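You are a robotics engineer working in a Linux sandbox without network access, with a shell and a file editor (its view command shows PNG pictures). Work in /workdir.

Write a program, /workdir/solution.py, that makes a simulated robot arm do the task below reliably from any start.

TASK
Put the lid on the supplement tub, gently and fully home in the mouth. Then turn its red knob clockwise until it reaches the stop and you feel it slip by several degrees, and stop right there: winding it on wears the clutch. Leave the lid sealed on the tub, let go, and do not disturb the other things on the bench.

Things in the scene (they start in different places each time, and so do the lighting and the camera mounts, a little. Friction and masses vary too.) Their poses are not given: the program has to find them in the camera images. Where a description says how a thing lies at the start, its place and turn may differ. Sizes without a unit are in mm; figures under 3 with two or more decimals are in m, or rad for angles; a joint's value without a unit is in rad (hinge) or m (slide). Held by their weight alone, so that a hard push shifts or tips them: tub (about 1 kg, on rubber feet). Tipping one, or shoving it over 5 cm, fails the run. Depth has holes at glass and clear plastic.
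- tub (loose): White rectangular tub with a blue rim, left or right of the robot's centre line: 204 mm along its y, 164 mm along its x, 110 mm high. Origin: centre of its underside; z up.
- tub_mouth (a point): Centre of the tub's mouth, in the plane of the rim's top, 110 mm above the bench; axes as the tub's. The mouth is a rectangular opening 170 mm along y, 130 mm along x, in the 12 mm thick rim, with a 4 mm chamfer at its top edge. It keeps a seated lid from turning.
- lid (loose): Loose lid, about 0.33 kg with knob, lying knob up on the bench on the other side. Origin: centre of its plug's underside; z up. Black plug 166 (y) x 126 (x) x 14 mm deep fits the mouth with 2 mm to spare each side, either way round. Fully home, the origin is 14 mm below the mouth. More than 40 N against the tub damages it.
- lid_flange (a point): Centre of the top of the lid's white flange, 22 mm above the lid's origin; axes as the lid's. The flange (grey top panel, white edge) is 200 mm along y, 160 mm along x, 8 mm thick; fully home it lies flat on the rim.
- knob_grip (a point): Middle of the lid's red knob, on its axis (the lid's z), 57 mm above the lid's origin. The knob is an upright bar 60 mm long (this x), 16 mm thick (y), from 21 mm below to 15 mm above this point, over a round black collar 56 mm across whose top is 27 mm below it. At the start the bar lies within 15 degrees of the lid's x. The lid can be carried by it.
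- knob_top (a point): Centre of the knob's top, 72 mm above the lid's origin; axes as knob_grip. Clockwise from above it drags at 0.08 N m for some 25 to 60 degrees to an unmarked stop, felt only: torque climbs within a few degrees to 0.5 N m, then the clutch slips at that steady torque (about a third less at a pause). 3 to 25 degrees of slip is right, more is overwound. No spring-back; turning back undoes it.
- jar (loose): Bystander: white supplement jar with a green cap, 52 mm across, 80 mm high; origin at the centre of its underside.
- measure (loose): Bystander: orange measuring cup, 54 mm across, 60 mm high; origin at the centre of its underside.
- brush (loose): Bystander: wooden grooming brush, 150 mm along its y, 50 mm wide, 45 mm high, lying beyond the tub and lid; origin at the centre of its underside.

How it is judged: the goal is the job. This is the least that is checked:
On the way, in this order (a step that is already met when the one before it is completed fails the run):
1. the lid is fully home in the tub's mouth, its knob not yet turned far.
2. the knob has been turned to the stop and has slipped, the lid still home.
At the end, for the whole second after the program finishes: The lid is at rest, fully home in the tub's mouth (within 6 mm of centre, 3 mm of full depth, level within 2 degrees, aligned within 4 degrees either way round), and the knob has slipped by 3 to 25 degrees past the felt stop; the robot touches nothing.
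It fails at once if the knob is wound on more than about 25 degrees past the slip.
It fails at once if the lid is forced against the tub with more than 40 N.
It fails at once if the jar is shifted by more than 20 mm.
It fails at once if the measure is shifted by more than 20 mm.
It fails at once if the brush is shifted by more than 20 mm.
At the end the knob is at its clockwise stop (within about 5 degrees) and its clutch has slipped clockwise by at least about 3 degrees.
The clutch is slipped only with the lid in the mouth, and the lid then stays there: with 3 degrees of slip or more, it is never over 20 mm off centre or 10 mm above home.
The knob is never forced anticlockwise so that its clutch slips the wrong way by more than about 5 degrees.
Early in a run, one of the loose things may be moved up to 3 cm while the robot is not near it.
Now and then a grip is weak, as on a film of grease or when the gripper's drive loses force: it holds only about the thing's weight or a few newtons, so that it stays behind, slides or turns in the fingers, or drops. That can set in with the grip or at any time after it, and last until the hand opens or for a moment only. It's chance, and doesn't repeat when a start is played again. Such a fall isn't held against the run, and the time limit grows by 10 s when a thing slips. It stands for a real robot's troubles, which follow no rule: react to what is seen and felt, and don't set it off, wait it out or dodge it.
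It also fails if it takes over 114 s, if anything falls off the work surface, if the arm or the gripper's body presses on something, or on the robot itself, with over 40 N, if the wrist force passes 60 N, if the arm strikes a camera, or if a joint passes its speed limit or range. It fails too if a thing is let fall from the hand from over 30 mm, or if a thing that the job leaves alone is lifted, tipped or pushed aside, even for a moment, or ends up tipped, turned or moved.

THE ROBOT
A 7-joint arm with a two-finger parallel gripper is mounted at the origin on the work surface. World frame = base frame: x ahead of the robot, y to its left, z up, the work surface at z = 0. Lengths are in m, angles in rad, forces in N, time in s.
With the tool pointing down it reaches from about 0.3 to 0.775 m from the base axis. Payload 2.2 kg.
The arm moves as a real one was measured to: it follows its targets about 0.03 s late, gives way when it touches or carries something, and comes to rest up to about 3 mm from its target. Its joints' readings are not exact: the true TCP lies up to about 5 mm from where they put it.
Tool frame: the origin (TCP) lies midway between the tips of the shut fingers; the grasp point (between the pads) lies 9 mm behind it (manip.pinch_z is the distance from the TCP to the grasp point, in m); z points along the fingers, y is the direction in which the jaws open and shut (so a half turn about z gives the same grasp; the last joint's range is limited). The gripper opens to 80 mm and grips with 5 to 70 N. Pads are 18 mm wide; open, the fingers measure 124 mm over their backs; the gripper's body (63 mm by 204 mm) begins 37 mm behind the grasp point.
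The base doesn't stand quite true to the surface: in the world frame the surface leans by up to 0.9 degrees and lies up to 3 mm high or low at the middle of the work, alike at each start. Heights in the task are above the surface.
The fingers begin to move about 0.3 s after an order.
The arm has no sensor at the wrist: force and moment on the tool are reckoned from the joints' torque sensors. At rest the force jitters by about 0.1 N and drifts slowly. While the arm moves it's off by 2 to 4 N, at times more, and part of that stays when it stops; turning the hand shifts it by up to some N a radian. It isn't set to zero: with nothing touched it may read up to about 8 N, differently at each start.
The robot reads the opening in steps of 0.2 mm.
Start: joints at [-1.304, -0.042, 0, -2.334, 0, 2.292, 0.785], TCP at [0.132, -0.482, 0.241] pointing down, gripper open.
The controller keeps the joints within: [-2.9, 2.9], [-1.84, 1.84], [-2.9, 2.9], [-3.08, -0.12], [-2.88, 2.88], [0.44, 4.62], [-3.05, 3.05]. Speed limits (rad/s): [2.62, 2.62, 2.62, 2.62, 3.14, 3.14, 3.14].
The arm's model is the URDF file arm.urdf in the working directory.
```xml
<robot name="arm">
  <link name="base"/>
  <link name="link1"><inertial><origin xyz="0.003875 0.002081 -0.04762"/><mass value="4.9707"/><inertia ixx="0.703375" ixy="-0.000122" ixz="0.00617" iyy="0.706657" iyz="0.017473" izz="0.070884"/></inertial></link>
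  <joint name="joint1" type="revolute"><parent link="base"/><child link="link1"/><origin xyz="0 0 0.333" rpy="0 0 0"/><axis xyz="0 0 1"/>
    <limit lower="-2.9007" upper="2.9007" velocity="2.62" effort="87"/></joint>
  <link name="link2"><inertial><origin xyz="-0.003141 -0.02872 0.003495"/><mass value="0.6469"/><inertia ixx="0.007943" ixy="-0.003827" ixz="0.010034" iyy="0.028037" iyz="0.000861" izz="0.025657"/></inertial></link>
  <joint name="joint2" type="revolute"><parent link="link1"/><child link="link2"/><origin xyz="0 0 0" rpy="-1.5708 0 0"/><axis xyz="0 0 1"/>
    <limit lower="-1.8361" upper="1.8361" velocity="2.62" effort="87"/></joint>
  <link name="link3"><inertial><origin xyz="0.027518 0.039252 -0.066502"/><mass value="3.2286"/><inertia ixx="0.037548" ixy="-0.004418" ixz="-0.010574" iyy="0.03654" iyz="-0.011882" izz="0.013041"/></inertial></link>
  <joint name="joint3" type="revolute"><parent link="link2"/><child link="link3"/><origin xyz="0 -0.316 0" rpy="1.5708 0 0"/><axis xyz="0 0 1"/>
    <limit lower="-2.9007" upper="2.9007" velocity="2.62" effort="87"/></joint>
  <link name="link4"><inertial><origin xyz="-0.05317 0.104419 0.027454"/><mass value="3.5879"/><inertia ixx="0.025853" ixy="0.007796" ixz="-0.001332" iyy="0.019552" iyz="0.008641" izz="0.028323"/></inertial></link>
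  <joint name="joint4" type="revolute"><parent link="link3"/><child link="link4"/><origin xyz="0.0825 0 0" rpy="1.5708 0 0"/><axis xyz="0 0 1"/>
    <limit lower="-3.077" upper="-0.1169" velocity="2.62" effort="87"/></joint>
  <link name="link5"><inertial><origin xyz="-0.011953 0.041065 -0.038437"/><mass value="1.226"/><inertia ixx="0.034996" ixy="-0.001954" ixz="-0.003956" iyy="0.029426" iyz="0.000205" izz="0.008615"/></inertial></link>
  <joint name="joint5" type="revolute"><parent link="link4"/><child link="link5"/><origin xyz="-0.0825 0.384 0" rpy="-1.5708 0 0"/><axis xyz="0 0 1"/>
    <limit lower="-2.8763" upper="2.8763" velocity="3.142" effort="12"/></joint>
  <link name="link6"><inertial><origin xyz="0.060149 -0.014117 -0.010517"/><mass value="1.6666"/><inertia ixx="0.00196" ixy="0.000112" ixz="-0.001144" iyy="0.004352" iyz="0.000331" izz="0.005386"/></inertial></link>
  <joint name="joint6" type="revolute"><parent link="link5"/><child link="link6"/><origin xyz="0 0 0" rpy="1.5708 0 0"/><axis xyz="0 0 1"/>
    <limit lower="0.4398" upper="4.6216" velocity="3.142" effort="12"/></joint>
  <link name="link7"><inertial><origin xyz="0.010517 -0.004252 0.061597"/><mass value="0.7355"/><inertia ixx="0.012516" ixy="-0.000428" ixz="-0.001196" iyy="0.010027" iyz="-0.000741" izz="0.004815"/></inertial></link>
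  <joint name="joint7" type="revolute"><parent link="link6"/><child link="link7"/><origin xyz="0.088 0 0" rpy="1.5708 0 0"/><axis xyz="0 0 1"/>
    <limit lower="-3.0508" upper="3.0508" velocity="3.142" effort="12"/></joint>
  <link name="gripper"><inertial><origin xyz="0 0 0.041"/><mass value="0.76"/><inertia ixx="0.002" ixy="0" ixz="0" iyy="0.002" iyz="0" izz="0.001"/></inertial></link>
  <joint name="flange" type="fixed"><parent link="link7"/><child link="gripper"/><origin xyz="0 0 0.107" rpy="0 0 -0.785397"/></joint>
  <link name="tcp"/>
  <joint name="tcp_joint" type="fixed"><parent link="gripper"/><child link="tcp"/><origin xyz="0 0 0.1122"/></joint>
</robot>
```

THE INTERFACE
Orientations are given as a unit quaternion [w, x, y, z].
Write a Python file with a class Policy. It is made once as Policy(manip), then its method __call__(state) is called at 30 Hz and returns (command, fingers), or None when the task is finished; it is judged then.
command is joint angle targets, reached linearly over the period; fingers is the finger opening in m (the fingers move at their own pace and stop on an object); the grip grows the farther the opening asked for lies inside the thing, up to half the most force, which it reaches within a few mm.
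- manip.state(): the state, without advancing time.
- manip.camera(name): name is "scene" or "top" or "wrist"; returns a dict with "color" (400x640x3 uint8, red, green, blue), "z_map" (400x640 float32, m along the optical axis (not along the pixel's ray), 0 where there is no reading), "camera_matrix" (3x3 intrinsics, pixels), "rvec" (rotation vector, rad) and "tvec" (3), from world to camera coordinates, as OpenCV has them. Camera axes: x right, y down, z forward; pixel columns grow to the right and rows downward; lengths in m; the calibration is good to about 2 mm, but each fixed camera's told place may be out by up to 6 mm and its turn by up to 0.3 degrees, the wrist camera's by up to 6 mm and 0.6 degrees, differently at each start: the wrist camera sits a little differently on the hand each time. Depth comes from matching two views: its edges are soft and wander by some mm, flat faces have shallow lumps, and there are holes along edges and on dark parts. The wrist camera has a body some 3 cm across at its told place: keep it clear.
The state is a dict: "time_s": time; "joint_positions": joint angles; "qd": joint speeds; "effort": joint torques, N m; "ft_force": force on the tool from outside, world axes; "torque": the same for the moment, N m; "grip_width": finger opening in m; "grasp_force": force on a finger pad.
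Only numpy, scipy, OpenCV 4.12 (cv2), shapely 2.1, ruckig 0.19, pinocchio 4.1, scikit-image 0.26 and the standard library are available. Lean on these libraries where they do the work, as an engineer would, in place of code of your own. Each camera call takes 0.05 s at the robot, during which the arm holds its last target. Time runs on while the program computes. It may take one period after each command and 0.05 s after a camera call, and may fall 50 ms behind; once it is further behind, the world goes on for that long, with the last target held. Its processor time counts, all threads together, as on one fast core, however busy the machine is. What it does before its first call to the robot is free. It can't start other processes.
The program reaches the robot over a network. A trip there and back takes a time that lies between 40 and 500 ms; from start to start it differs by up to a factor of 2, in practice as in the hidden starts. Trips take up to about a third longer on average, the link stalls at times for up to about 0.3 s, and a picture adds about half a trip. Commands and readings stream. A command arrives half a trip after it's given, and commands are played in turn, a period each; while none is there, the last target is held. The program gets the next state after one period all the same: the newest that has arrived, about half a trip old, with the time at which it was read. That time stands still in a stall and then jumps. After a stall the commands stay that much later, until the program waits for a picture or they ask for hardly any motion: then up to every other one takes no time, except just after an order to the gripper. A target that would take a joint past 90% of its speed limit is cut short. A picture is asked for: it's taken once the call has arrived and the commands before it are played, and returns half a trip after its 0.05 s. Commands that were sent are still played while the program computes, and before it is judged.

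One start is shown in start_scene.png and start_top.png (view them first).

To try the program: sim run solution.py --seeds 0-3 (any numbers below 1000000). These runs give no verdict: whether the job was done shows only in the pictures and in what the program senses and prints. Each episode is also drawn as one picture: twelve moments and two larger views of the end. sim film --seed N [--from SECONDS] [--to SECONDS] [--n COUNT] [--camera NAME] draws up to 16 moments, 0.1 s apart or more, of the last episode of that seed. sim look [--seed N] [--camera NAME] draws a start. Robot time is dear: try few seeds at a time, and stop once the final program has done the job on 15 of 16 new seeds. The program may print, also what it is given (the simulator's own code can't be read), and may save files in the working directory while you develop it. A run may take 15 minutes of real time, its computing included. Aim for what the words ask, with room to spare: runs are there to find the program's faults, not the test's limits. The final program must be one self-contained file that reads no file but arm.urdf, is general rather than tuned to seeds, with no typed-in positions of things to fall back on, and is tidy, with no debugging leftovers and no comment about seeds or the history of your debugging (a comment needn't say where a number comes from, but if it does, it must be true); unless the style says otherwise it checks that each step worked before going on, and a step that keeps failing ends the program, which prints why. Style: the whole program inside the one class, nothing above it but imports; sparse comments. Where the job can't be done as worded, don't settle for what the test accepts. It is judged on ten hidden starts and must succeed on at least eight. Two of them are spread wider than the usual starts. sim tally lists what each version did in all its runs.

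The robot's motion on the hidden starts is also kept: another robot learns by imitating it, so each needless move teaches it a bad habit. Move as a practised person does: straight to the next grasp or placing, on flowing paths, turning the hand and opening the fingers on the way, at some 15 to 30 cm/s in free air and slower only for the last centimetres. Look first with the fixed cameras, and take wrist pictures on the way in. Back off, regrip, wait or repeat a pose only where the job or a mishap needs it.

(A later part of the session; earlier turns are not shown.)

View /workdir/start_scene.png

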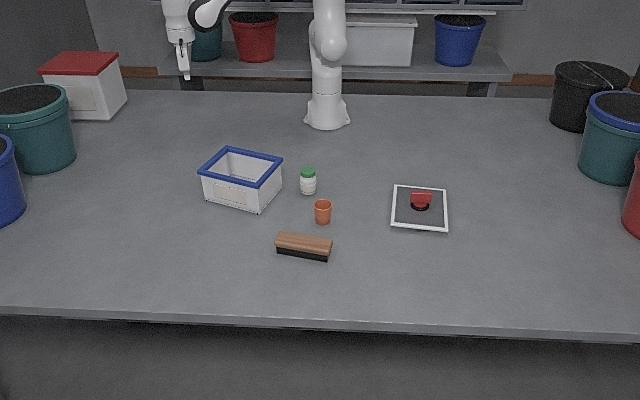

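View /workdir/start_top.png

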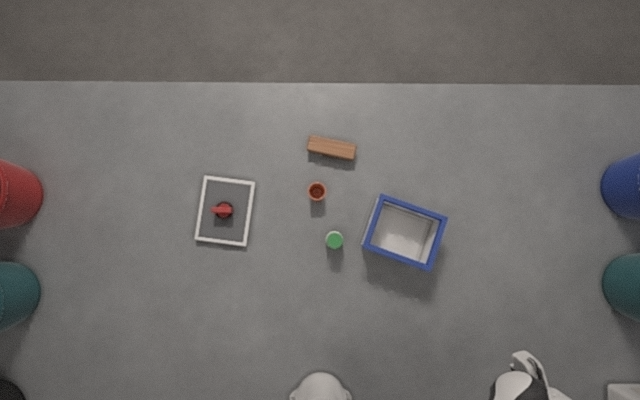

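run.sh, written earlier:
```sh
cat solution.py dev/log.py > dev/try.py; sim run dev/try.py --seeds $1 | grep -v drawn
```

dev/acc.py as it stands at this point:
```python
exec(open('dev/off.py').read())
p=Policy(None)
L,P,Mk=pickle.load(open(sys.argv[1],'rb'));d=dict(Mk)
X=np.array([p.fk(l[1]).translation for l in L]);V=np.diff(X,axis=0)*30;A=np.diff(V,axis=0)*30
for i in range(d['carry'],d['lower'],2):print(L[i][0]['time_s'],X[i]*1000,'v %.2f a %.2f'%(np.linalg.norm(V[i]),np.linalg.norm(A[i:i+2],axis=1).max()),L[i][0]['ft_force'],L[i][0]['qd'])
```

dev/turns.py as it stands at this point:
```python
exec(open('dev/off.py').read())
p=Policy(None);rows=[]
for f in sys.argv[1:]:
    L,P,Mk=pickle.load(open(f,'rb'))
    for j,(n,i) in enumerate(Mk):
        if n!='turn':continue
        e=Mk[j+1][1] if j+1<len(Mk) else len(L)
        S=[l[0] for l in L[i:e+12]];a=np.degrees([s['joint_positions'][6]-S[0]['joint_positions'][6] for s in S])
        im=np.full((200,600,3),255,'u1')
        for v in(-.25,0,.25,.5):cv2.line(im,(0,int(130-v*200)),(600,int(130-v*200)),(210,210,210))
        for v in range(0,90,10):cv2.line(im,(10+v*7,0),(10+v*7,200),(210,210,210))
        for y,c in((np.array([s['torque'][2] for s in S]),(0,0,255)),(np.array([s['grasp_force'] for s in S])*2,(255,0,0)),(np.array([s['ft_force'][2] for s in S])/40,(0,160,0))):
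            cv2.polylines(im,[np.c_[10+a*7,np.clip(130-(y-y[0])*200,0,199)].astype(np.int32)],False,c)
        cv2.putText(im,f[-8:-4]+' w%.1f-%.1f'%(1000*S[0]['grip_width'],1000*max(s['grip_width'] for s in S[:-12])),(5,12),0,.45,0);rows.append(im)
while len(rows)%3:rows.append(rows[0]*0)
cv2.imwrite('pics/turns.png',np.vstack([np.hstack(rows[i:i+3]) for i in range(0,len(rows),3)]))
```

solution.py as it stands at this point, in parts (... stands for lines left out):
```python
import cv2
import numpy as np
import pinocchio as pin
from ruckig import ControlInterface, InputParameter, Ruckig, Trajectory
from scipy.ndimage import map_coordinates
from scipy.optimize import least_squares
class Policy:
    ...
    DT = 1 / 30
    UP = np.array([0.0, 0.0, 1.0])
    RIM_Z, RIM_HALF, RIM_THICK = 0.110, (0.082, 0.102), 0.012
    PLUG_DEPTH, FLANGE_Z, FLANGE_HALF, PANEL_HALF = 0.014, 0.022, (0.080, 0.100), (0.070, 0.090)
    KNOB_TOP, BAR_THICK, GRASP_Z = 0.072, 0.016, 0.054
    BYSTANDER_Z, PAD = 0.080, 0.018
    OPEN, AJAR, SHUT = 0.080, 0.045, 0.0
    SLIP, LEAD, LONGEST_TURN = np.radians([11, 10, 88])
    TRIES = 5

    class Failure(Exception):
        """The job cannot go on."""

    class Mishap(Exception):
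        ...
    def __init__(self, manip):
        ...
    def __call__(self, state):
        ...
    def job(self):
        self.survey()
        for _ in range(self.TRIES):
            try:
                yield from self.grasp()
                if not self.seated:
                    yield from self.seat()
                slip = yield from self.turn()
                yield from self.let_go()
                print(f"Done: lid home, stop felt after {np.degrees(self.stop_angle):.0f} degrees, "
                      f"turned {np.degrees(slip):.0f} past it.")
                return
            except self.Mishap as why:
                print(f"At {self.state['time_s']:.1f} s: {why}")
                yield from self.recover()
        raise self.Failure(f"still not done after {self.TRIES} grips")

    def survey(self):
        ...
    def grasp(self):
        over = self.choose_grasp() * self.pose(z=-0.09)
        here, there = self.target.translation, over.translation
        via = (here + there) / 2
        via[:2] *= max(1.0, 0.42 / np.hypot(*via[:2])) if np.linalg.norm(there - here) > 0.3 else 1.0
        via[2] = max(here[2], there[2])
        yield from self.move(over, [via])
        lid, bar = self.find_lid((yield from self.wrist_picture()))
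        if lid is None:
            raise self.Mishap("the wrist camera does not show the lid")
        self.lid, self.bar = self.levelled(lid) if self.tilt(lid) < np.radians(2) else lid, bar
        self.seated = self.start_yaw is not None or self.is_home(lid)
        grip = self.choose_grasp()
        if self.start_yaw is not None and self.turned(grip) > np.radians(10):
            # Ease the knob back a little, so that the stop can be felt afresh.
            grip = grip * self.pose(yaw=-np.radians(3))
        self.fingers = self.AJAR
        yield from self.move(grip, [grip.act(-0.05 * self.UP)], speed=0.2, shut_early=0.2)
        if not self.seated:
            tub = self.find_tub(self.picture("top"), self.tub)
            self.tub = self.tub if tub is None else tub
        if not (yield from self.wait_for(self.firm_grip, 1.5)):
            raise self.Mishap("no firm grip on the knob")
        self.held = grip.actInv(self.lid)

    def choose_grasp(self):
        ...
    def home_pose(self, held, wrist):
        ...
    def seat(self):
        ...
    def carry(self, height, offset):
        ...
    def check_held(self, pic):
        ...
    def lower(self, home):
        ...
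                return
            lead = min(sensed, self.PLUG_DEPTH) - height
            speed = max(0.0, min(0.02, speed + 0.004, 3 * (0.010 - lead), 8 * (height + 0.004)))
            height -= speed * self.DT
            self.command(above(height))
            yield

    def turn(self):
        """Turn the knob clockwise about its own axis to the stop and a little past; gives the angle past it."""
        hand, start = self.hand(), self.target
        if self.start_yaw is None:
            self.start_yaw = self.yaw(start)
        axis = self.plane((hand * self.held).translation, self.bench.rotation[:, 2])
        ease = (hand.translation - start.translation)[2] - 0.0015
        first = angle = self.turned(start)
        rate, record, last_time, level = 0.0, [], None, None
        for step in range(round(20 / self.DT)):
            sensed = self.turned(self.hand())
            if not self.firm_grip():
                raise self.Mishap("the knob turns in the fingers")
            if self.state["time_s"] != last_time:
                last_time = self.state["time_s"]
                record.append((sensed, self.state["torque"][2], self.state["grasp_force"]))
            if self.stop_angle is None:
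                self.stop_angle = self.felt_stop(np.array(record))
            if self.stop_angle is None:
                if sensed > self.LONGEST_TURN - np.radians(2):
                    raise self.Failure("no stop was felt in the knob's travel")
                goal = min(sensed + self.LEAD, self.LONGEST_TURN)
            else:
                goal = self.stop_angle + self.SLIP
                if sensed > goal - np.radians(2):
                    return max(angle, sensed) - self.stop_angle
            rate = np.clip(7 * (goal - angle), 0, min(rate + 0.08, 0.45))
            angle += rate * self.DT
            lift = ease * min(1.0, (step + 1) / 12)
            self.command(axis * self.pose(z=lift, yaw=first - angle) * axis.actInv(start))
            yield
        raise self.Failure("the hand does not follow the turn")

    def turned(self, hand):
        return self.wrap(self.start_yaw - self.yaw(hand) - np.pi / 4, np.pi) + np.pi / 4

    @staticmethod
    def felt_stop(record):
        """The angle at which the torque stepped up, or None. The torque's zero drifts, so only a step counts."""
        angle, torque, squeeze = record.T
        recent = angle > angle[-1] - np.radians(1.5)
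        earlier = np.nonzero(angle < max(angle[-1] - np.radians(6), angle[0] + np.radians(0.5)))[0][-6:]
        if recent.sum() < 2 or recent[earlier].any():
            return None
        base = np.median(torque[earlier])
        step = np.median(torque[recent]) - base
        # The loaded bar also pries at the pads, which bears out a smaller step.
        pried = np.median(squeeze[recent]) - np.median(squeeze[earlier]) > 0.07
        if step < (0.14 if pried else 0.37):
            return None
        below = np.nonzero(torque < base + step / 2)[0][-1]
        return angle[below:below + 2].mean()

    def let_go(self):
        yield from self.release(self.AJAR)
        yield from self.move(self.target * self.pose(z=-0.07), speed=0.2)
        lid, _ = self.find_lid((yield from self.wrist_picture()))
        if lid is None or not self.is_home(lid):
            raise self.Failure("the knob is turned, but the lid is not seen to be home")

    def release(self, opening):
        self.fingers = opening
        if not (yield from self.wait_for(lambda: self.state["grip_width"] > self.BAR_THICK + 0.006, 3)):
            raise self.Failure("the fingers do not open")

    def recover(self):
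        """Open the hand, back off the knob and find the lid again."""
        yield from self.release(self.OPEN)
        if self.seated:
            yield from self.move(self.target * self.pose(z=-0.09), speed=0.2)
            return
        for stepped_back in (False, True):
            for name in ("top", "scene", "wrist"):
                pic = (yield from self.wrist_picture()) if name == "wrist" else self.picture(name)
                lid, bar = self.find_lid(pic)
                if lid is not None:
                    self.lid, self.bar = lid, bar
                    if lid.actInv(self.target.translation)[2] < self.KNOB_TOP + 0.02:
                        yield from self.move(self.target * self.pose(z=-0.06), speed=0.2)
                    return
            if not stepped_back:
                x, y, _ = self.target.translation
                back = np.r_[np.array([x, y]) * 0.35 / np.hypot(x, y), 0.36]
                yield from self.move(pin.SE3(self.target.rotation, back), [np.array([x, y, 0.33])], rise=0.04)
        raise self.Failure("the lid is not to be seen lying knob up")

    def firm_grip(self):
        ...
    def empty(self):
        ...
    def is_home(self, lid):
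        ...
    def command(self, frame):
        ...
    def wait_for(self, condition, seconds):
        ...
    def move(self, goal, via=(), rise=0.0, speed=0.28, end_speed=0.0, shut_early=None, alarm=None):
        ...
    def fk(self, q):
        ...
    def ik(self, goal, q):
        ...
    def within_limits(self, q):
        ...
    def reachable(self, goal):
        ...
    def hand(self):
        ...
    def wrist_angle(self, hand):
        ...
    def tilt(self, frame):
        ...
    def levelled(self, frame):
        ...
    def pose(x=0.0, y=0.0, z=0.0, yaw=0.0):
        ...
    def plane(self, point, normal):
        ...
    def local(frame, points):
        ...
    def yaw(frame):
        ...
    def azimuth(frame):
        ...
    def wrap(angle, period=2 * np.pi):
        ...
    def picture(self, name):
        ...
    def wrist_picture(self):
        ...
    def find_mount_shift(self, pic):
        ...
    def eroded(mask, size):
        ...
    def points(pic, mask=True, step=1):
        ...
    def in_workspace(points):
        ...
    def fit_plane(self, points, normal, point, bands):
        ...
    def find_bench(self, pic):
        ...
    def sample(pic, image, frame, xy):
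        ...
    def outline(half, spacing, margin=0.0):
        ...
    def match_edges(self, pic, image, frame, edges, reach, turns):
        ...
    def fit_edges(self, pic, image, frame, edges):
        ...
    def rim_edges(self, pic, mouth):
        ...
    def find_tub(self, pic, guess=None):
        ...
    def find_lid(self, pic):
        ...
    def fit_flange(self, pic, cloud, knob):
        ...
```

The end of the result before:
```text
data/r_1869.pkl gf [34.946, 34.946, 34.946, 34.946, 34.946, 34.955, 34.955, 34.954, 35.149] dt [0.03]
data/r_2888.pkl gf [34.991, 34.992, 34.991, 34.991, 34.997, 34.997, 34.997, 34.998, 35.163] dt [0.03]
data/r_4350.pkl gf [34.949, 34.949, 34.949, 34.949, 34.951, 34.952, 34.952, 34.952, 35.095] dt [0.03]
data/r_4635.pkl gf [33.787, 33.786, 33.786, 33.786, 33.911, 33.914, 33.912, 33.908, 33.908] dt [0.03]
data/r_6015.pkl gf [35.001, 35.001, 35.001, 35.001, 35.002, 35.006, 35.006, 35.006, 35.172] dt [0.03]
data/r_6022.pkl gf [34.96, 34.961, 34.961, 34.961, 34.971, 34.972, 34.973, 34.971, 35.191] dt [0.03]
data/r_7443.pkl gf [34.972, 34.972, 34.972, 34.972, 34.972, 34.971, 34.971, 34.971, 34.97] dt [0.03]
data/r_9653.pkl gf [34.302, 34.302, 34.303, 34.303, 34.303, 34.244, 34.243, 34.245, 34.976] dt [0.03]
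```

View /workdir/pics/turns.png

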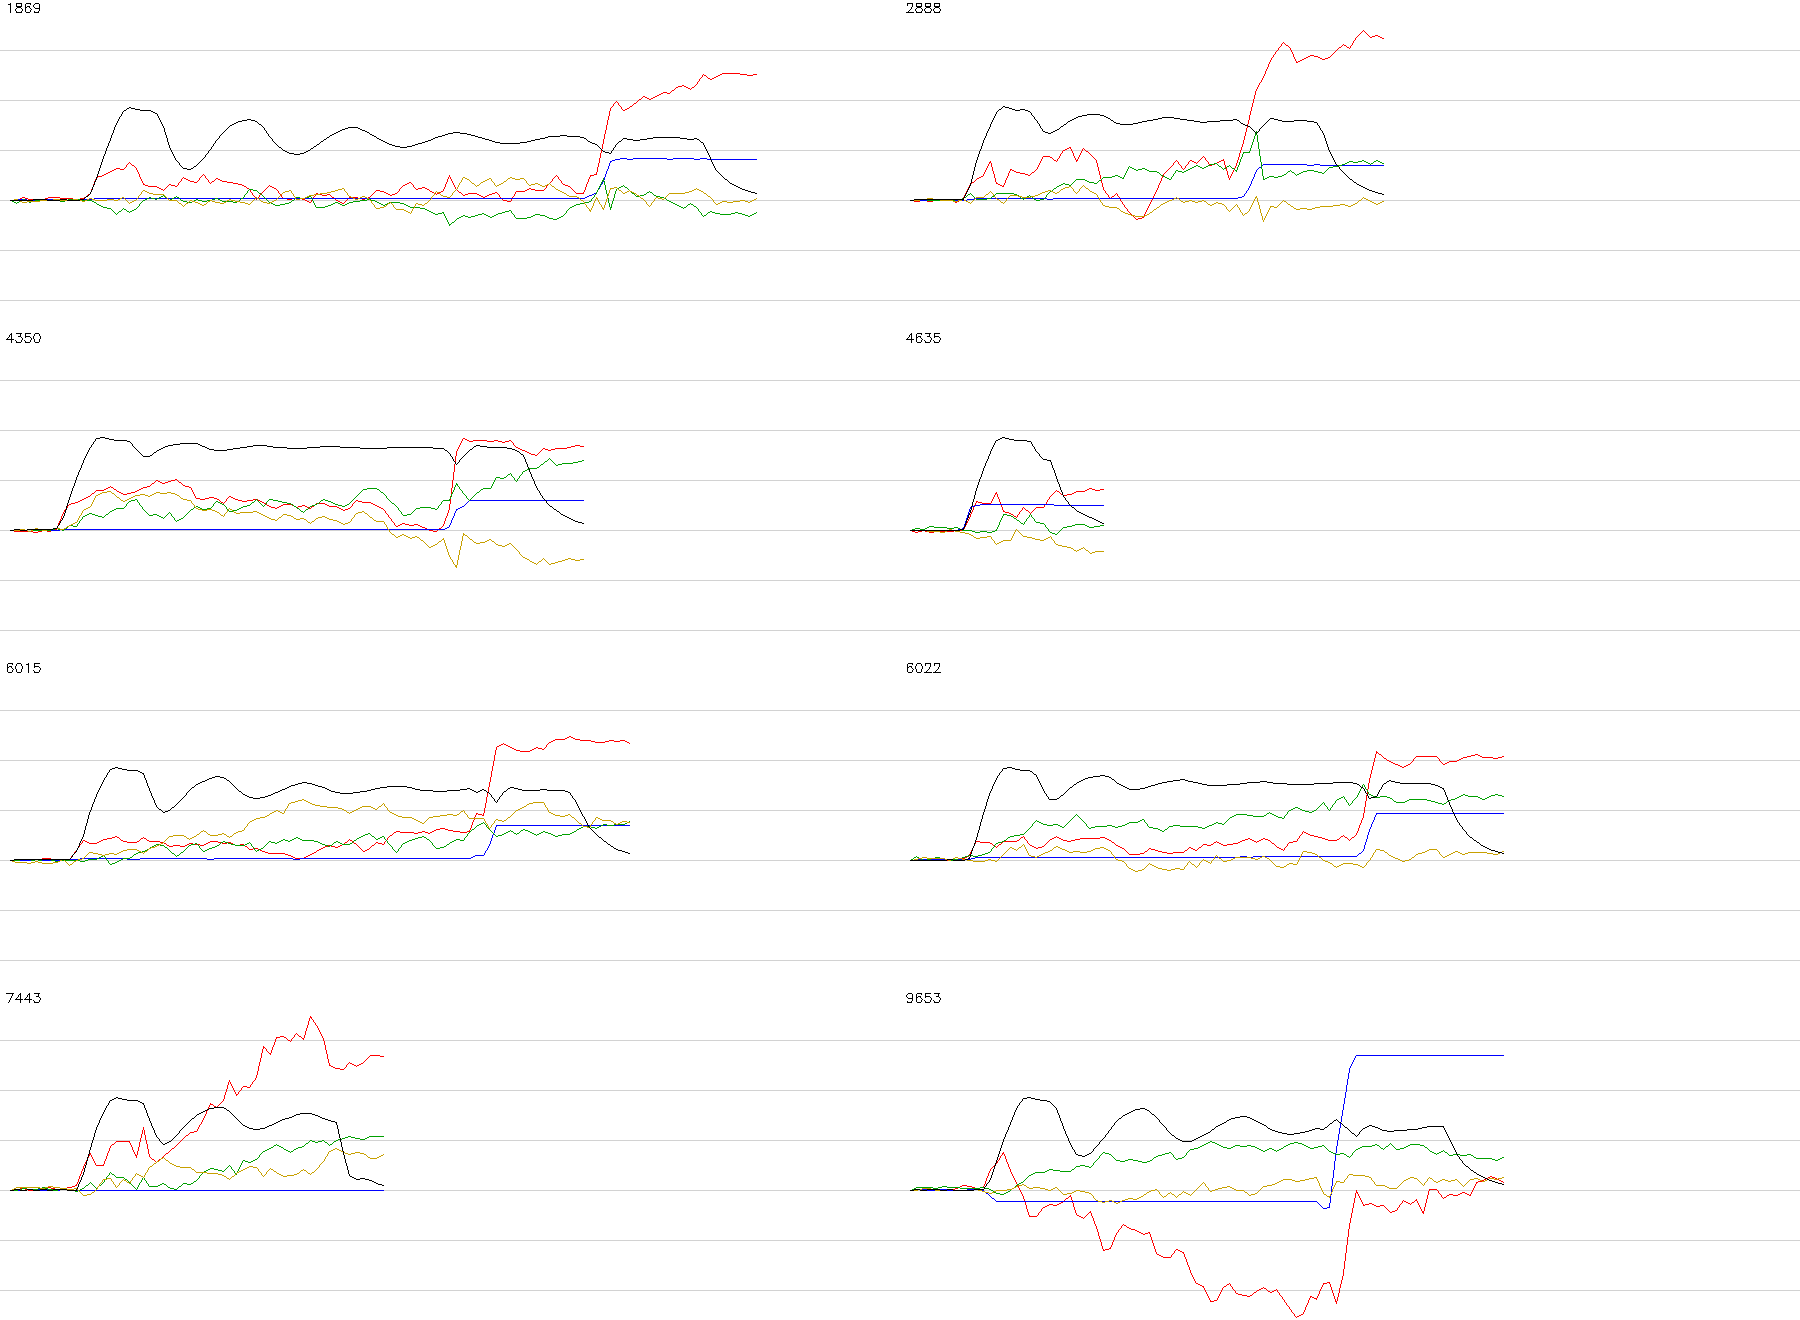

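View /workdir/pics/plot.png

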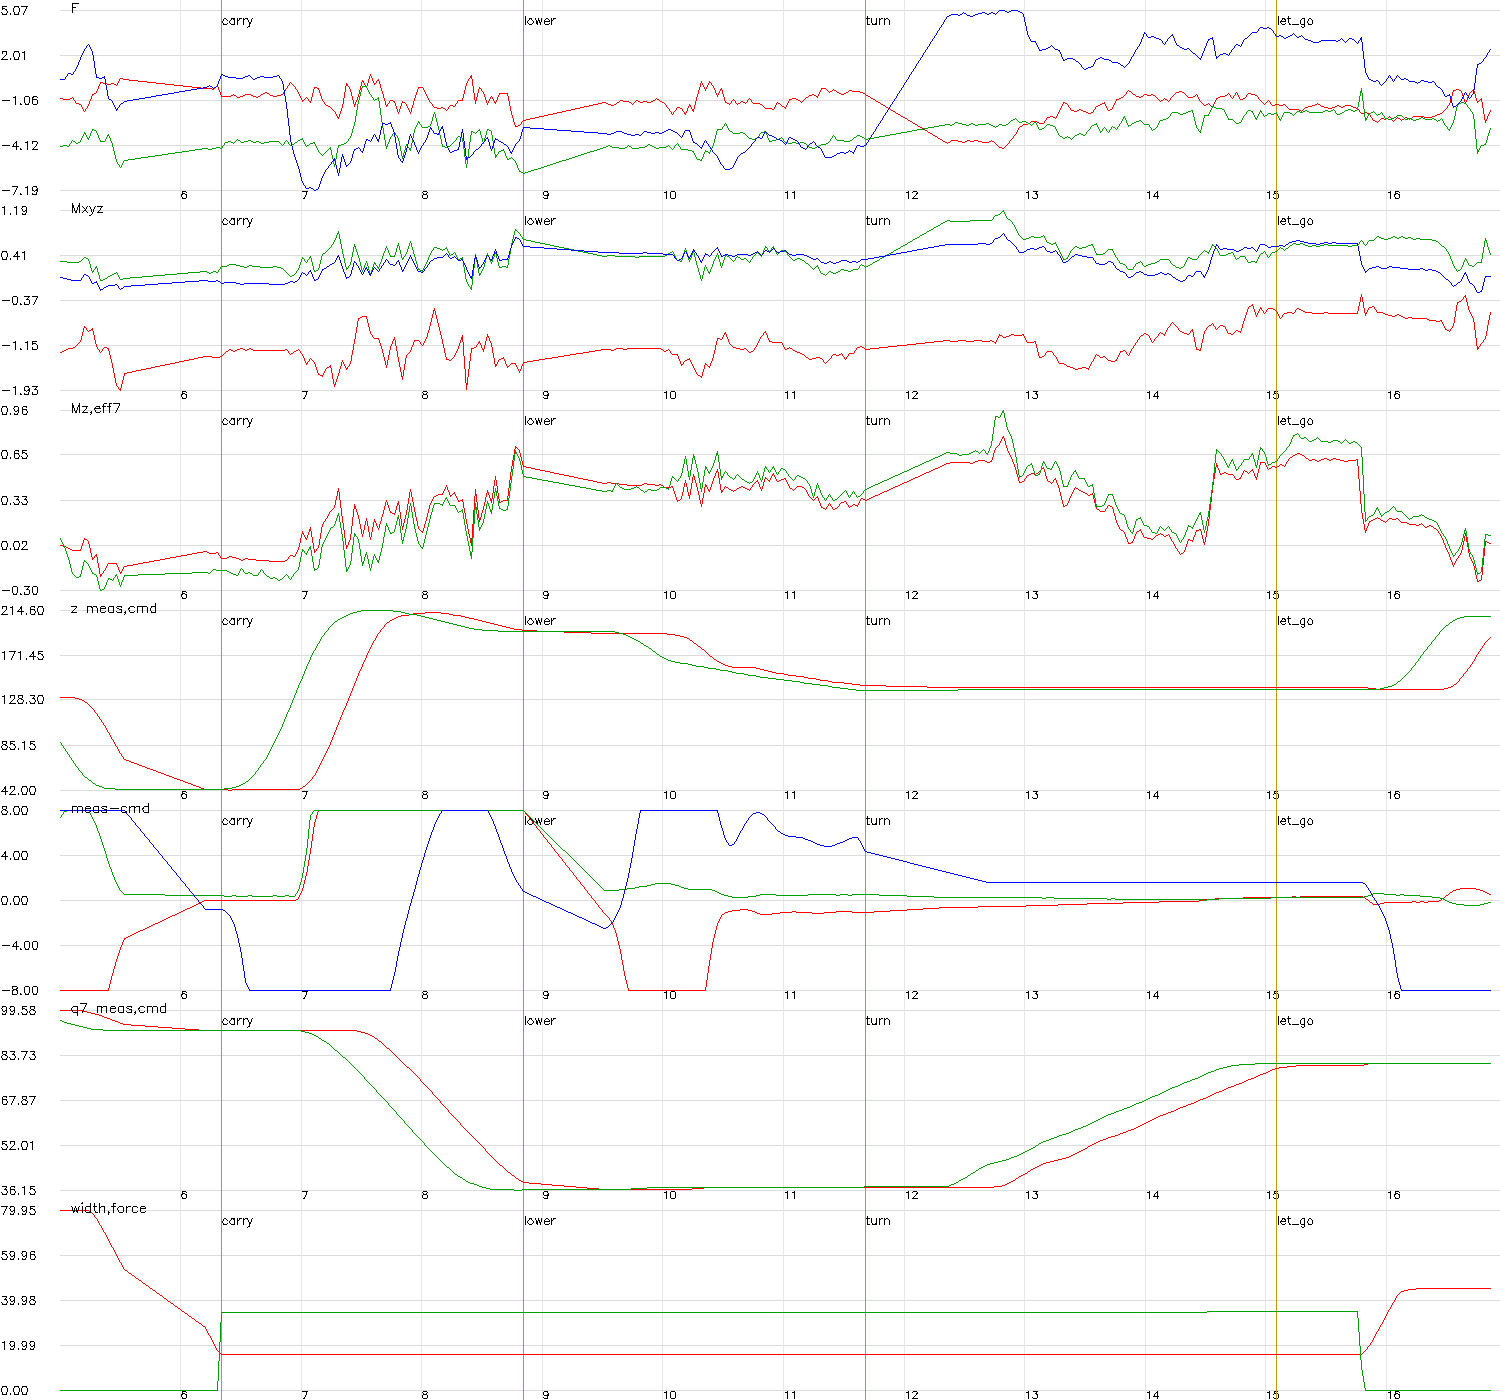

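```bash
cd /workdir; cat > dev/lag.py <<'E'
exec(open('dev/off.py').read())
rows=[]
for f in sys.argv[1:]:
    L,P,Mk=pickle.load(open(f,'rb'))
    for j,(n,i) in enumerate(Mk):
        if n!='turn':continue
        e=Mk[j+1][1] if j+1<len(Mk) else len(L)
        LL=L[i+1:e+40];S=[l[0] for l in LL];g=lambda k:np.array([s[k] for s in S]);a=np.degrees(g('joint_positions')[:,6]);c=np.degrees([l[1][6] for l in LL])
        t=g('time_s');tc=t[0]+np.arange(len(t))/30;k=(a>a[0]+2)&(a<a[0]+14)
        ds=np.arange(.05,.8,.001);d=ds[np.argmin([np.std((np.interp(t-d,tc,c)-a)[k]) for d in ds])]
        lag=np.interp(t-d,tc,c)-a
        Mz=g('torque')[:,2];o=np.argmax(g('grasp_force')<5)
        print(f,'delay %.3f'%d,'release drop %.2f'%(Mz[o-6:o-2].mean()-Mz[o+2:o+6].mean()),'rest lag %.3f -> %.3f'%(lag[o-3],lag[o+5]), 'qd before',g('qd')[o-6:o,6])
        im=np.full((330,900,3),255,'u1')
        for v in(-.25,0,.25,.5,.75):cv2.line(im,(0,int(250-v*300)),(900,int(250-v*300)),(210,210,210))
        for y,cc in((Mz-Mz[0],(0,0,255)),(lag,(0,0,0))):
            cv2.polylines(im,[np.c_[10+(t-t[0])*170,np.clip(250-y*300,0,329)].astype(np.int32)],False,cc)
        cv2.putText(im,f[-8:-4],(5,12),0,.45,0);rows.append(im)
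while len(rows)%2:rows.append(rows[0]*0)
cv2.imwrite('pics/turns.png',np.vstack([np.hstack(rows[i:i+2]) for i in range(0,len(rows),2)]))
E
python dev/lag.py data/r_*.pkl
```

View /workdir/pics/turns.png

```text
data/r_1869.pkl delay 0.461 release drop 0.56 rest lag 0.394 -> 0.031 qd before [-0. -0. -0. -0.  0. -0.]
data/r_2888.pkl delay 0.330 release drop 0.44 rest lag 0.295 -> -0.057 qd before [ 0.  0. -0. -0. -0. -0.]
data/r_4350.pkl delay 0.317 release drop 0.50 rest lag 0.314 -> -0.030 qd before [-0.    0.    0.    0.    0.    0.04]
data/r_4635.pkl delay 0.320 release drop 0.10 rest lag 0.039 -> -0.003 qd before [ 0.  0. -0.  0. -0.  0.]
data/r_6015.pkl delay 0.385 release drop 0.50 rest lag 0.456 -> 0.090 qd before [-0.  0. -0. -0. -0.  0.]
data/r_6022.pkl delay 0.347 release drop 0.53 rest lag 0.296 -> -0.050 qd before [-0.    0.    0.    0.   -0.    0.02]
data/r_7443.pkl delay 0.386 release drop 0.02 rest lag 0.124 -> 0.071 qd before [ 0. -0. -0.  0. -0.  0.]
data/r_9653.pkl delay 0.443 release drop 0.42 rest lag 0.469 -> 0.095 qd before [ 0.   -0.    0.   -0.   -0.    0.05]
```

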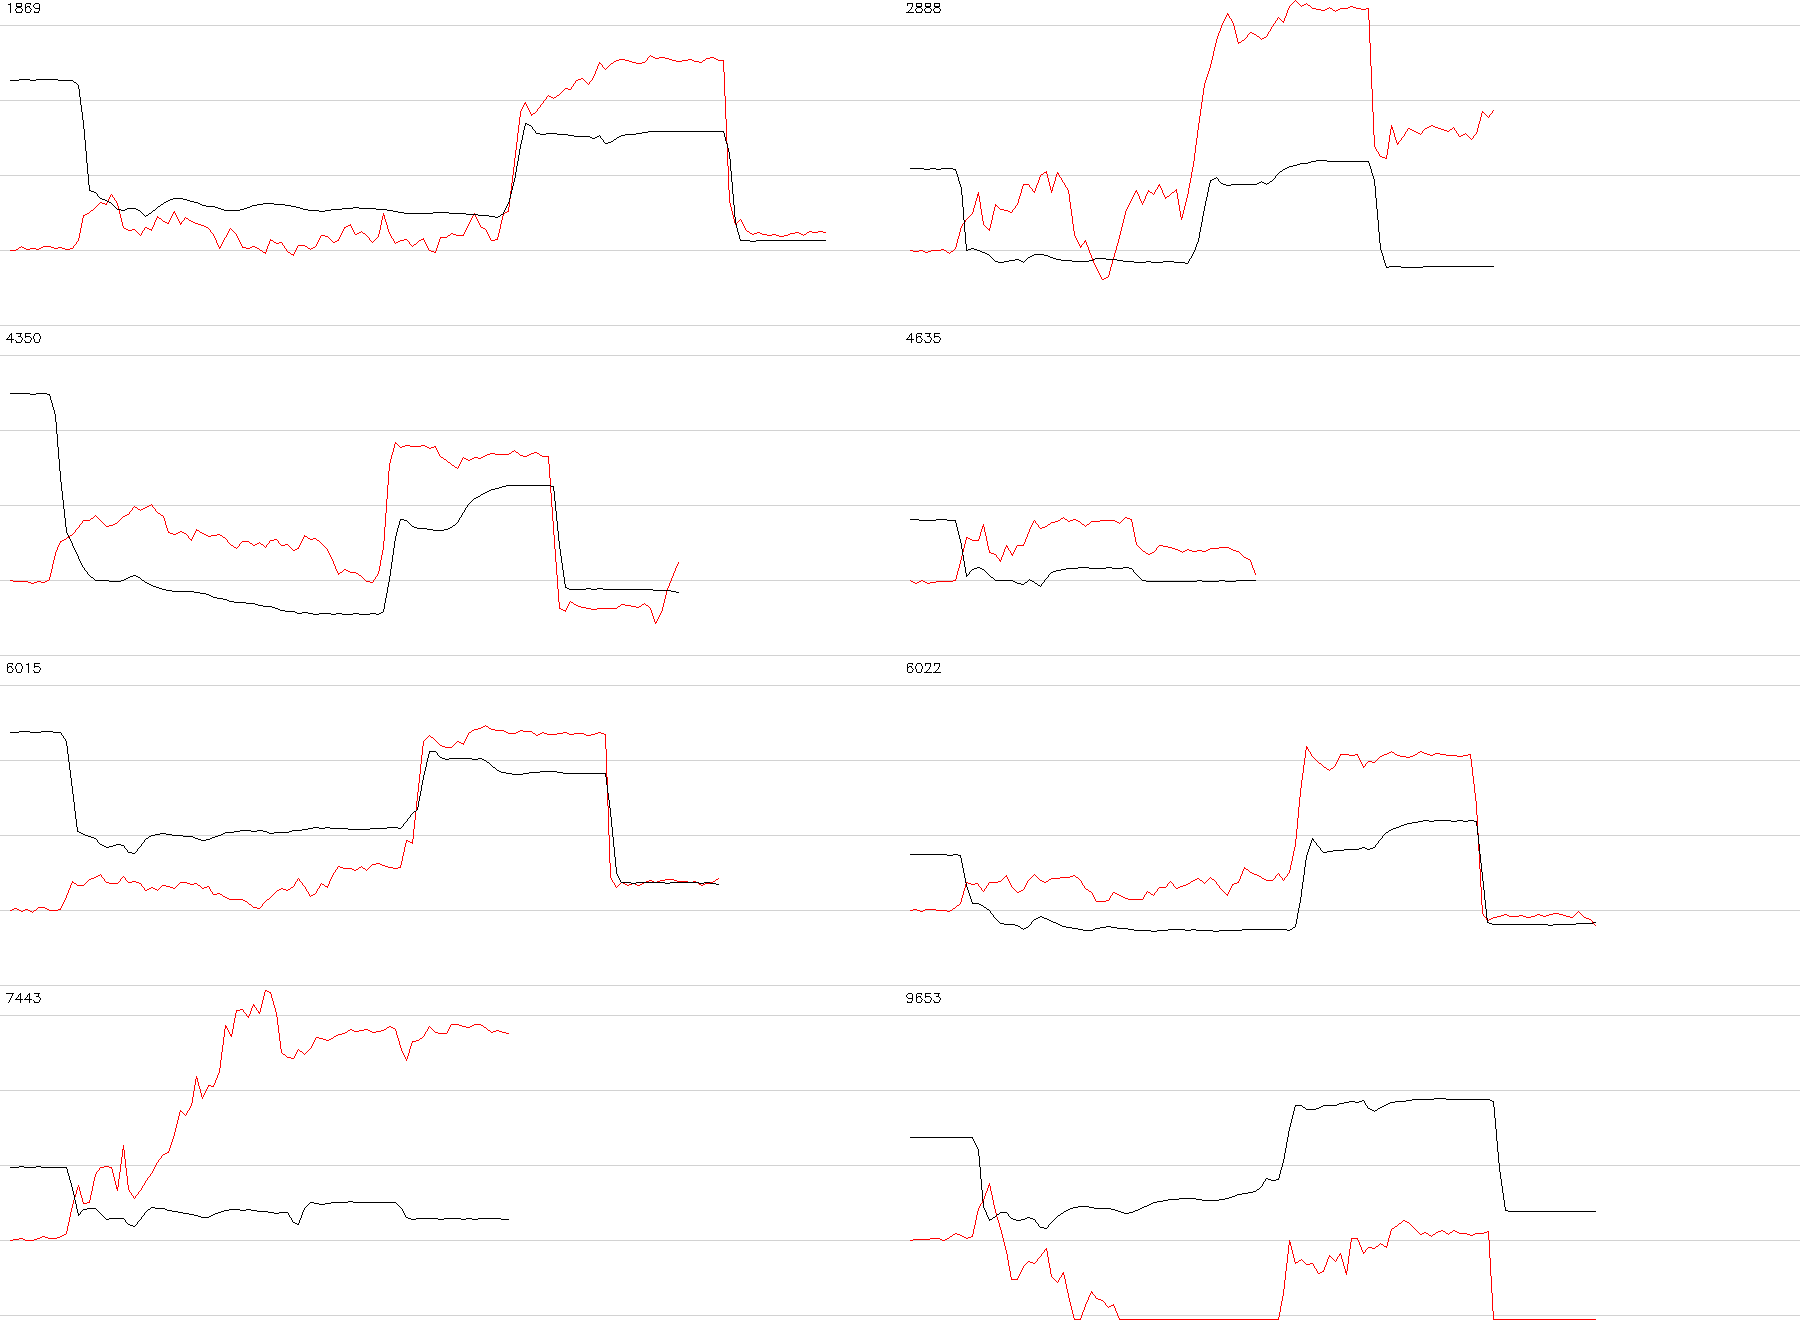

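```bash
cd /workdir; python - <<'E'
s=open('solution.py').read()
a=s.index("    def turn(self):");b=s.index("    def release(self")
s=s[:a]+'''    def turn(self):
        """Turn the knob clockwise about its own axis, at a steady rate, to the stop and a little past."""
        hand, start = self.hand(), self.target
        if self.start_yaw is None:
            self.start_yaw = self.yaw(start)
        axis = self.plane((hand * self.held).translation, self.bench.rotation[:, 2])
        ease = (hand.translation - start.translation)[2] - 0.0015
        first = angle = self.turned(start)
        rate, acceleration, record = 0.0, 2.6, {}
        for step in range(round(15 / self.DT)):
            state, sensed = self.state, self.turned(self.hand())
            if not self.firm_grip():
                raise self.Mishap("the grip on the knob is weak")
            if self.stop_angle is None and sensed > first + np.radians(1.7):
                lag = self.TURN_RATE * state["time_s"] - state["joint_positions"][6]
                record[state["time_s"]] = (sensed, state["torque"][2], lag, state["grasp_force"])
                self.stop_angle = self.felt_stop(np.array(list(record.values())))
            if self.stop_angle is None:
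                if sensed > self.LONGEST_TURN - np.radians(3):
                    raise self.Failure("no stop was felt in the knob's travel")
                goal = min(sensed + self.LEAD, self.LONGEST_TURN)
            else:
                goal = self.stop_angle + self.SLIP
                if angle >= goal:
                    return
            braking = np.sqrt(2 * acceleration * max(0.0, goal - angle))
            rate = min(self.TURN_RATE, rate + acceleration * self.DT, braking)
            angle += rate * self.DT
            lift = ease * min(1.0, (step + 1) / 12)
            self.command(axis * self.pose(z=lift, yaw=first - angle) * axis.actInv(start))
            yield
        raise self.Failure("the hand does not follow the turn")

    def turned(self, hand):
        return self.wrap(self.start_yaw - self.yaw(hand) - np.pi / 4, np.pi) + np.pi / 4

    @staticmethod
    def felt_stop(record):
        """The angle at which the load stepped up, or None.

        The torque's zero wanders as the wrist turns, so two of three signs must agree: the torque rises,
        the wrist gives a little, the bar pries at the pads.
        """
        angle = record[:, 0]
        earlier = np.nonzero(angle < max(angle[-1] - np.radians(6), angle[0] + np.radians(1.5)))[0][-4:]
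        since = record[earlier[-1]:]
        torque, give, pry = (since[:, 1:] - np.median(record[earlier, 1:], 0)).T
        loaded = np.sum([torque > 0.25, (give > 0.0025) & (give < 0.01), pry > 0.07], 0) >= 2
        if len(since) < 3 or not loaded[-2:].all():
            return None
        onset = 1 + loaded[1:].argmax()
        return since[onset - 1:onset + 1, 0].mean()

    def let_go(self):
        """Open, feeling the clutch's load fall away as proof of the slip, then back off and check the lid."""
        gripped = yield from self.release(self.AJAR)
        if not gripped:
            raise self.Mishap("the grip gave way in the slip")
        slip = self.turned(self.fk(gripped[-1]["joint_positions"])) - self.stop_angle
        if slip < 0.65 * self.SLIP:
            raise self.Mishap("the grip gave way in the slip")
        if np.median([state["torque"][2] for state in gripped[-5:]]) - self.state["torque"][2] < 0.2:
            self.stop_angle = None
            raise self.Mishap("the knob was not yet at its stop")
        yield from self.move(self.target * self.pose(z=-0.07), speed=0.2)
        lid, _ = self.find_lid((yield from self.wrist_picture()))
        if lid is None or not self.is_home(lid):
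            raise self.Failure("the knob is turned, but the lid is not seen to be home")
        return slip

    def release(self, opening):
        """Open the fingers; gives the states read while they still gripped."""
        self.fingers, gripped = opening, []
        for _ in range(round(3 / self.DT)):
            if self.firm_grip():
                gripped.append(self.state)
            elif self.state["grip_width"] > self.BAR_THICK + 0.006 and self.state["grasp_force"] < 0.5:
                return gripped
            yield
        raise self.Failure("the fingers do not open")

'''+s[s.index("    def recover(self"):]
s=s.replace("""                slip = yield from self.turn()
                yield from self.let_go()
""","""                yield from self.turn()
                slip = yield from self.let_go()
""")
s=s.replace("SLIP, LEAD, LONGEST_TURN = np.radians([11, 10, 88])","TURN_RATE, SLIP, LEAD, LONGEST_TURN = np.radians([20, 11, 15, 88])")
s=s.replace("""        if self.start_yaw is not None and self.turned(grip) > np.radians(10):""","""        if self.start_yaw is not None and self.turned(grip) > np.radians(15):""")
s=s.replace("yaw=-np.radians(3))","yaw=-np.radians(8))")
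s=s.replace("""        if not gripped:
            raise self.Mishap("the grip gave way in the slip")
        slip = self.turned(self.fk(gripped[-1]["joint_positions"])) - self.stop_angle
""","""        slip = self.turned(self.fk(gripped[-1]["joint_positions"])) - self.stop_angle
""")
open('solution.py','w').write(s)
s=open('dev/lag.py').read()
s=s.replace("(lag,(0,0,0))","(lag,(0,0,0)),(g('grasp_force')-g('grasp_force')[0],(255,0,0))").replace(", 'qd before',g('qd')[o-6:o,6]",",'gaps',np.unique(np.diff(t).round(2))").replace("(330,900,3)","(330,600,3)").replace("*170","*105").replace("%2:","%3:").replace("i+2]) for i in range(0,len(rows),2)","i+3]) for i in range(0,len(rows),3)")
open('dev/lag.py','w').write(s)
E
mkdir -p old; mv data/r_* old/; sh dev/run.sh 5-6 ; sh dev/run.sh 9; sh dev/run.sh 12-17; python dev/lag.py data/r_*.pkl
```

View /workdir/pics/turns.png

```text
seed 5: ran (18.52 s, 0.07 s of it while the program computed)
  peaks (forces smoothed over 0.04 s; joint_speed as a share of its limit): {'wrist_N': 6.36, 'joint_speed': 0.27}
  printed:
      tub [ 488.  -264.9  107.8][  0.2  -0.2 171.2] -> [ 491.5 -261.8  109.7][  0.1  -0.3 171.6]
      home? True [  0.8  -0.3 -13.6][-0. -0.  0.] held [ 0.7 -0.2 44. ][180.    0.2 168.2]
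      home? True [  0.4   0.3 -13.5][ 0.  -0.1 -1.5] held [ 0.7 -0.2 44. ][180.    0.2 168.2]
    Done: lid home, stop felt after 33 degrees, turned 11 past it.
      /workdir/data/r_9653.pkl
seed 6: ran (18.4 s, 0.06 s of it while the program computed)
  peaks (forces smoothed over 0.04 s; joint_speed as a share of its limit): {'wrist_N': 6.14, 'joint_speed': 0.23}
  printed:
      tub [541.2 181.3 113.4][  0.5  -0.2 175.2] -> [540.9 188.6 107.9][  0.   -0.7 175.4]
      home? True [  0.6   0.7 -13.6][-0.  -0.1 -0.1] held [ 0.4 -0.5 44.6][ 179.5    0.5 -169. ]
      home? True [ -0.6   0.7 -13.3][-0.1  0.2 -1.2] held [ 0.4 -0.5 44.6][ 179.5    0.5 -169. ]
    Done: lid home, stop felt after 56 degrees, turned 11 past it.
      /workdir/data/r_7443.pkl
2 run
seed 9: ran (18.52 s, 0.06 s of it while the program computed)
  peaks (forces smoothed over 0.04 s; joint_speed as a share of its limit): {'wrist_N': 7.91, 'joint_speed': 0.31}
  printed:
      tub [ 466.1 -201.4  110.9][-0.2  0.3 11. ] -> [ 461.1 -200.4  110. ][-0.1  0.  11.4]
      home? True [ -0.9   0.4 -13.8][ 0.  0. -0.] held [-0.1 -0.  44.4][179.9   0.2  -1.8]
      home? True [ -0.5  -0.8 -13.7][-0.3  0.3 -1.4] held [-0.1 -0.  44.4][179.9   0.2  -1.8]
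    Done: lid home, stop felt after 46 degrees, turned 11 past it.
      /workdir/data/r_4635.pkl
1 run
seed 12: ran (18.22 s, 0.07 s of it while the program computed)
  peaks (forces smoothed over 0.04 s; joint_speed as a share of its limit): {'wrist_N': 7.01, 'joint_speed': 0.28}
  printed:
      tub [ 528.4 -197.1  105. ][  0.1  -0.1 167.1] -> [ 529.7 -195.8  109.6][ -0.2  -0.4 167.3]
      home? True [  1.1   0.5 -13.7][-0. -0.  0.] held [ 0.2 -0.3 44.4][179.8   0.3 169.8]
      home? True [ -0.3   0.6 -13.5][ 0.1  0.2 -1.4] held [ 0.2 -0.3 44.4][179.8   0.3 169.8]
    Done: lid home, stop felt after 34 degrees, turned 11 past it.
      /workdir/data/r_8397.pkl
seed 13: ran (17.9 s, 0.07 s of it while the program computed)
  peaks (forces smoothed over 0.04 s; joint_speed as a share of its limit): {'wrist_N': 7.59, 'joint_speed': 0.32}
  printed:
      tub [ 458.6 -178.   110.1][  0.3  -0.  170.4] -> [ 456.  -177.2  109.6][  0.5  -0.1 170.7]
      home? True [  0.9  -0.4 -13.6][-0.1 -0.  -0. ] held [-0.   0.1 44.1][-179.8    0.1  166.1]
      home? True [  0.8   0.6 -13.5][ 0.1 -0.3 -1.4] held [-0.   0.1 44.1][-179.8    0.1  166.1]
    Done: lid home, stop felt after 31 degrees, turned 11 past it.
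      /workdir/data/r_7090.pkl
seed 14: ran (17.9 s, 0.07 s of it while the program computed)
  peaks (forces smoothed over 0.04 s; joint_speed as a share of its limit): {'wrist_N': 6.0, 'joint_speed': 0.3}
  printed:
      tub [ 596.6 -258.8  111.2][-0.2  0.3 14.7] -> [ 600.1 -258.1  109.9][ 0.4  0.1 14.7]
      home? True [ -0.8   0.2 -13.8][0.1 0.  0. ] held [ 0.2 -0.7 44.3][-179.4    0.    -2.2]
      home? True [  0.2  -0.3 -13.6][-0.2 -0.1 -1.4] held [ 0.2 -0.7 44.3][-179.4    0.    -2.2]
    Done: lid home, stop felt after 43 degrees, turned 11 past it.
      /workdir/data/r_5953.pkl
seed 15: ran (16.81 s, 0.07 s of it while the program computed)
  peaks (forces smoothed over 0.04 s; joint_speed as a share of its limit): {'wrist_N': 6.56, 'joint_speed': 0.28}
  printed:
      tub [627.1 148.1 111.5][  0.2  -0.3 161.7] -> [626.5 149.  107.7][  0.5  -0.1 162. ]
      home? True [ -0.1   0.7 -13.6][ 0.  0. -0.] held [ 0.6 -0.5 44.6][-179.7   -0.2  -13.6]
      home? True [  0.2   1.  -13.6][ 0.2 -0.4 -1. ] held [ 0.6 -0.5 44.6][-179.7   -0.2  -13.6]
    Done: lid home, stop felt after 31 degrees, turned 11 past it.
      /workdir/data/r_6290.pkl
seed 16: ran (17.85 s, 0.05 s of it while the program computed)
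  peaks (forces smoothed over 0.04 s; joint_speed as a share of its limit): {'wrist_N': 6.27, 'joint_speed': 0.27}
  printed:
      tub [ 566.2 -315.9  108.3][  0.5  -0.2 173.9] -> [ 571.7 -305.9  109.7][  0.1  -0.4 174.2]
      home? True [  0.6  -0.5 -13.4][-0. -0. -0.] held [ 0.6 -0.2 44.1][179.9  -0.2 171. ]
      home? True [  0.4  -0.2 -13.4][-0.2 -0.1 -1.4] held [ 0.6 -0.2 44.1][179.9  -0.2 171. ]
    Done: lid home, stop felt after 36 degrees, turned 11 past it.
      /workdir/data/r_9966.pkl
seed 17: ran (17.47 s, 0.05 s of it while the program computed)
  peaks (forces smoothed over 0.04 s; joint_speed as a share of its limit): {'wrist_N': 5.49, 'joint_speed': 0.23}
  printed:
      tub [664.5 162.6 104. ][  0.1  -0.3 174.8] -> [668.7 160.8 107.6][  0.3  -0.3 174.7]
      home? True [  0.7   0.9 -13.6][-0.  -0.1 -0.1] held [ 0.4 -0.  44.3][ 180.     0.1 -162.7]
      home? True [  0.8   0.5 -13.4][-0.  -0.4 -1.2] held [ 0.4 -0.  44.3][ 180.     0.1 -162.7]
    Done: lid home, stop felt after 61 degrees, turned 11 past it.
      /workdir/data/r_5497.pkl
6 run
data/r_4635.pkl delay 0.050 release drop 0.55 rest lag 0.347 -> 0.070 gaps [0.03]
data/r_5497.pkl delay 0.050 release drop 0.59 rest lag 0.298 -> 0.005 gaps [0.03]
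data/r_5953.pkl delay 0.402 release drop 0.50 rest lag 0.400 -> 0.083 gaps [0.03]
data/r_6290.pkl delay 0.050 release drop 0.48 rest lag 0.202 -> -0.063 gaps [0.03]
data/r_7090.pkl delay 0.300 release drop 0.53 rest lag 0.413 -> 0.096 gaps [0.03]
data/r_7443.pkl delay 0.466 release drop 0.60 rest lag 0.425 -> 0.131 gaps [0.03]
data/r_8397.pkl delay 0.468 release drop 0.64 rest lag 0.381 -> 0.069 gaps [0.03]
data/r_9653.pkl delay 0.537 release drop 0.58 rest lag 0.415 -> 0.104 gaps [0.03]
data/r_9966.pkl delay 0.050 release drop 0.54 rest lag 0.214 -> -0.054 gaps [0.03]
```

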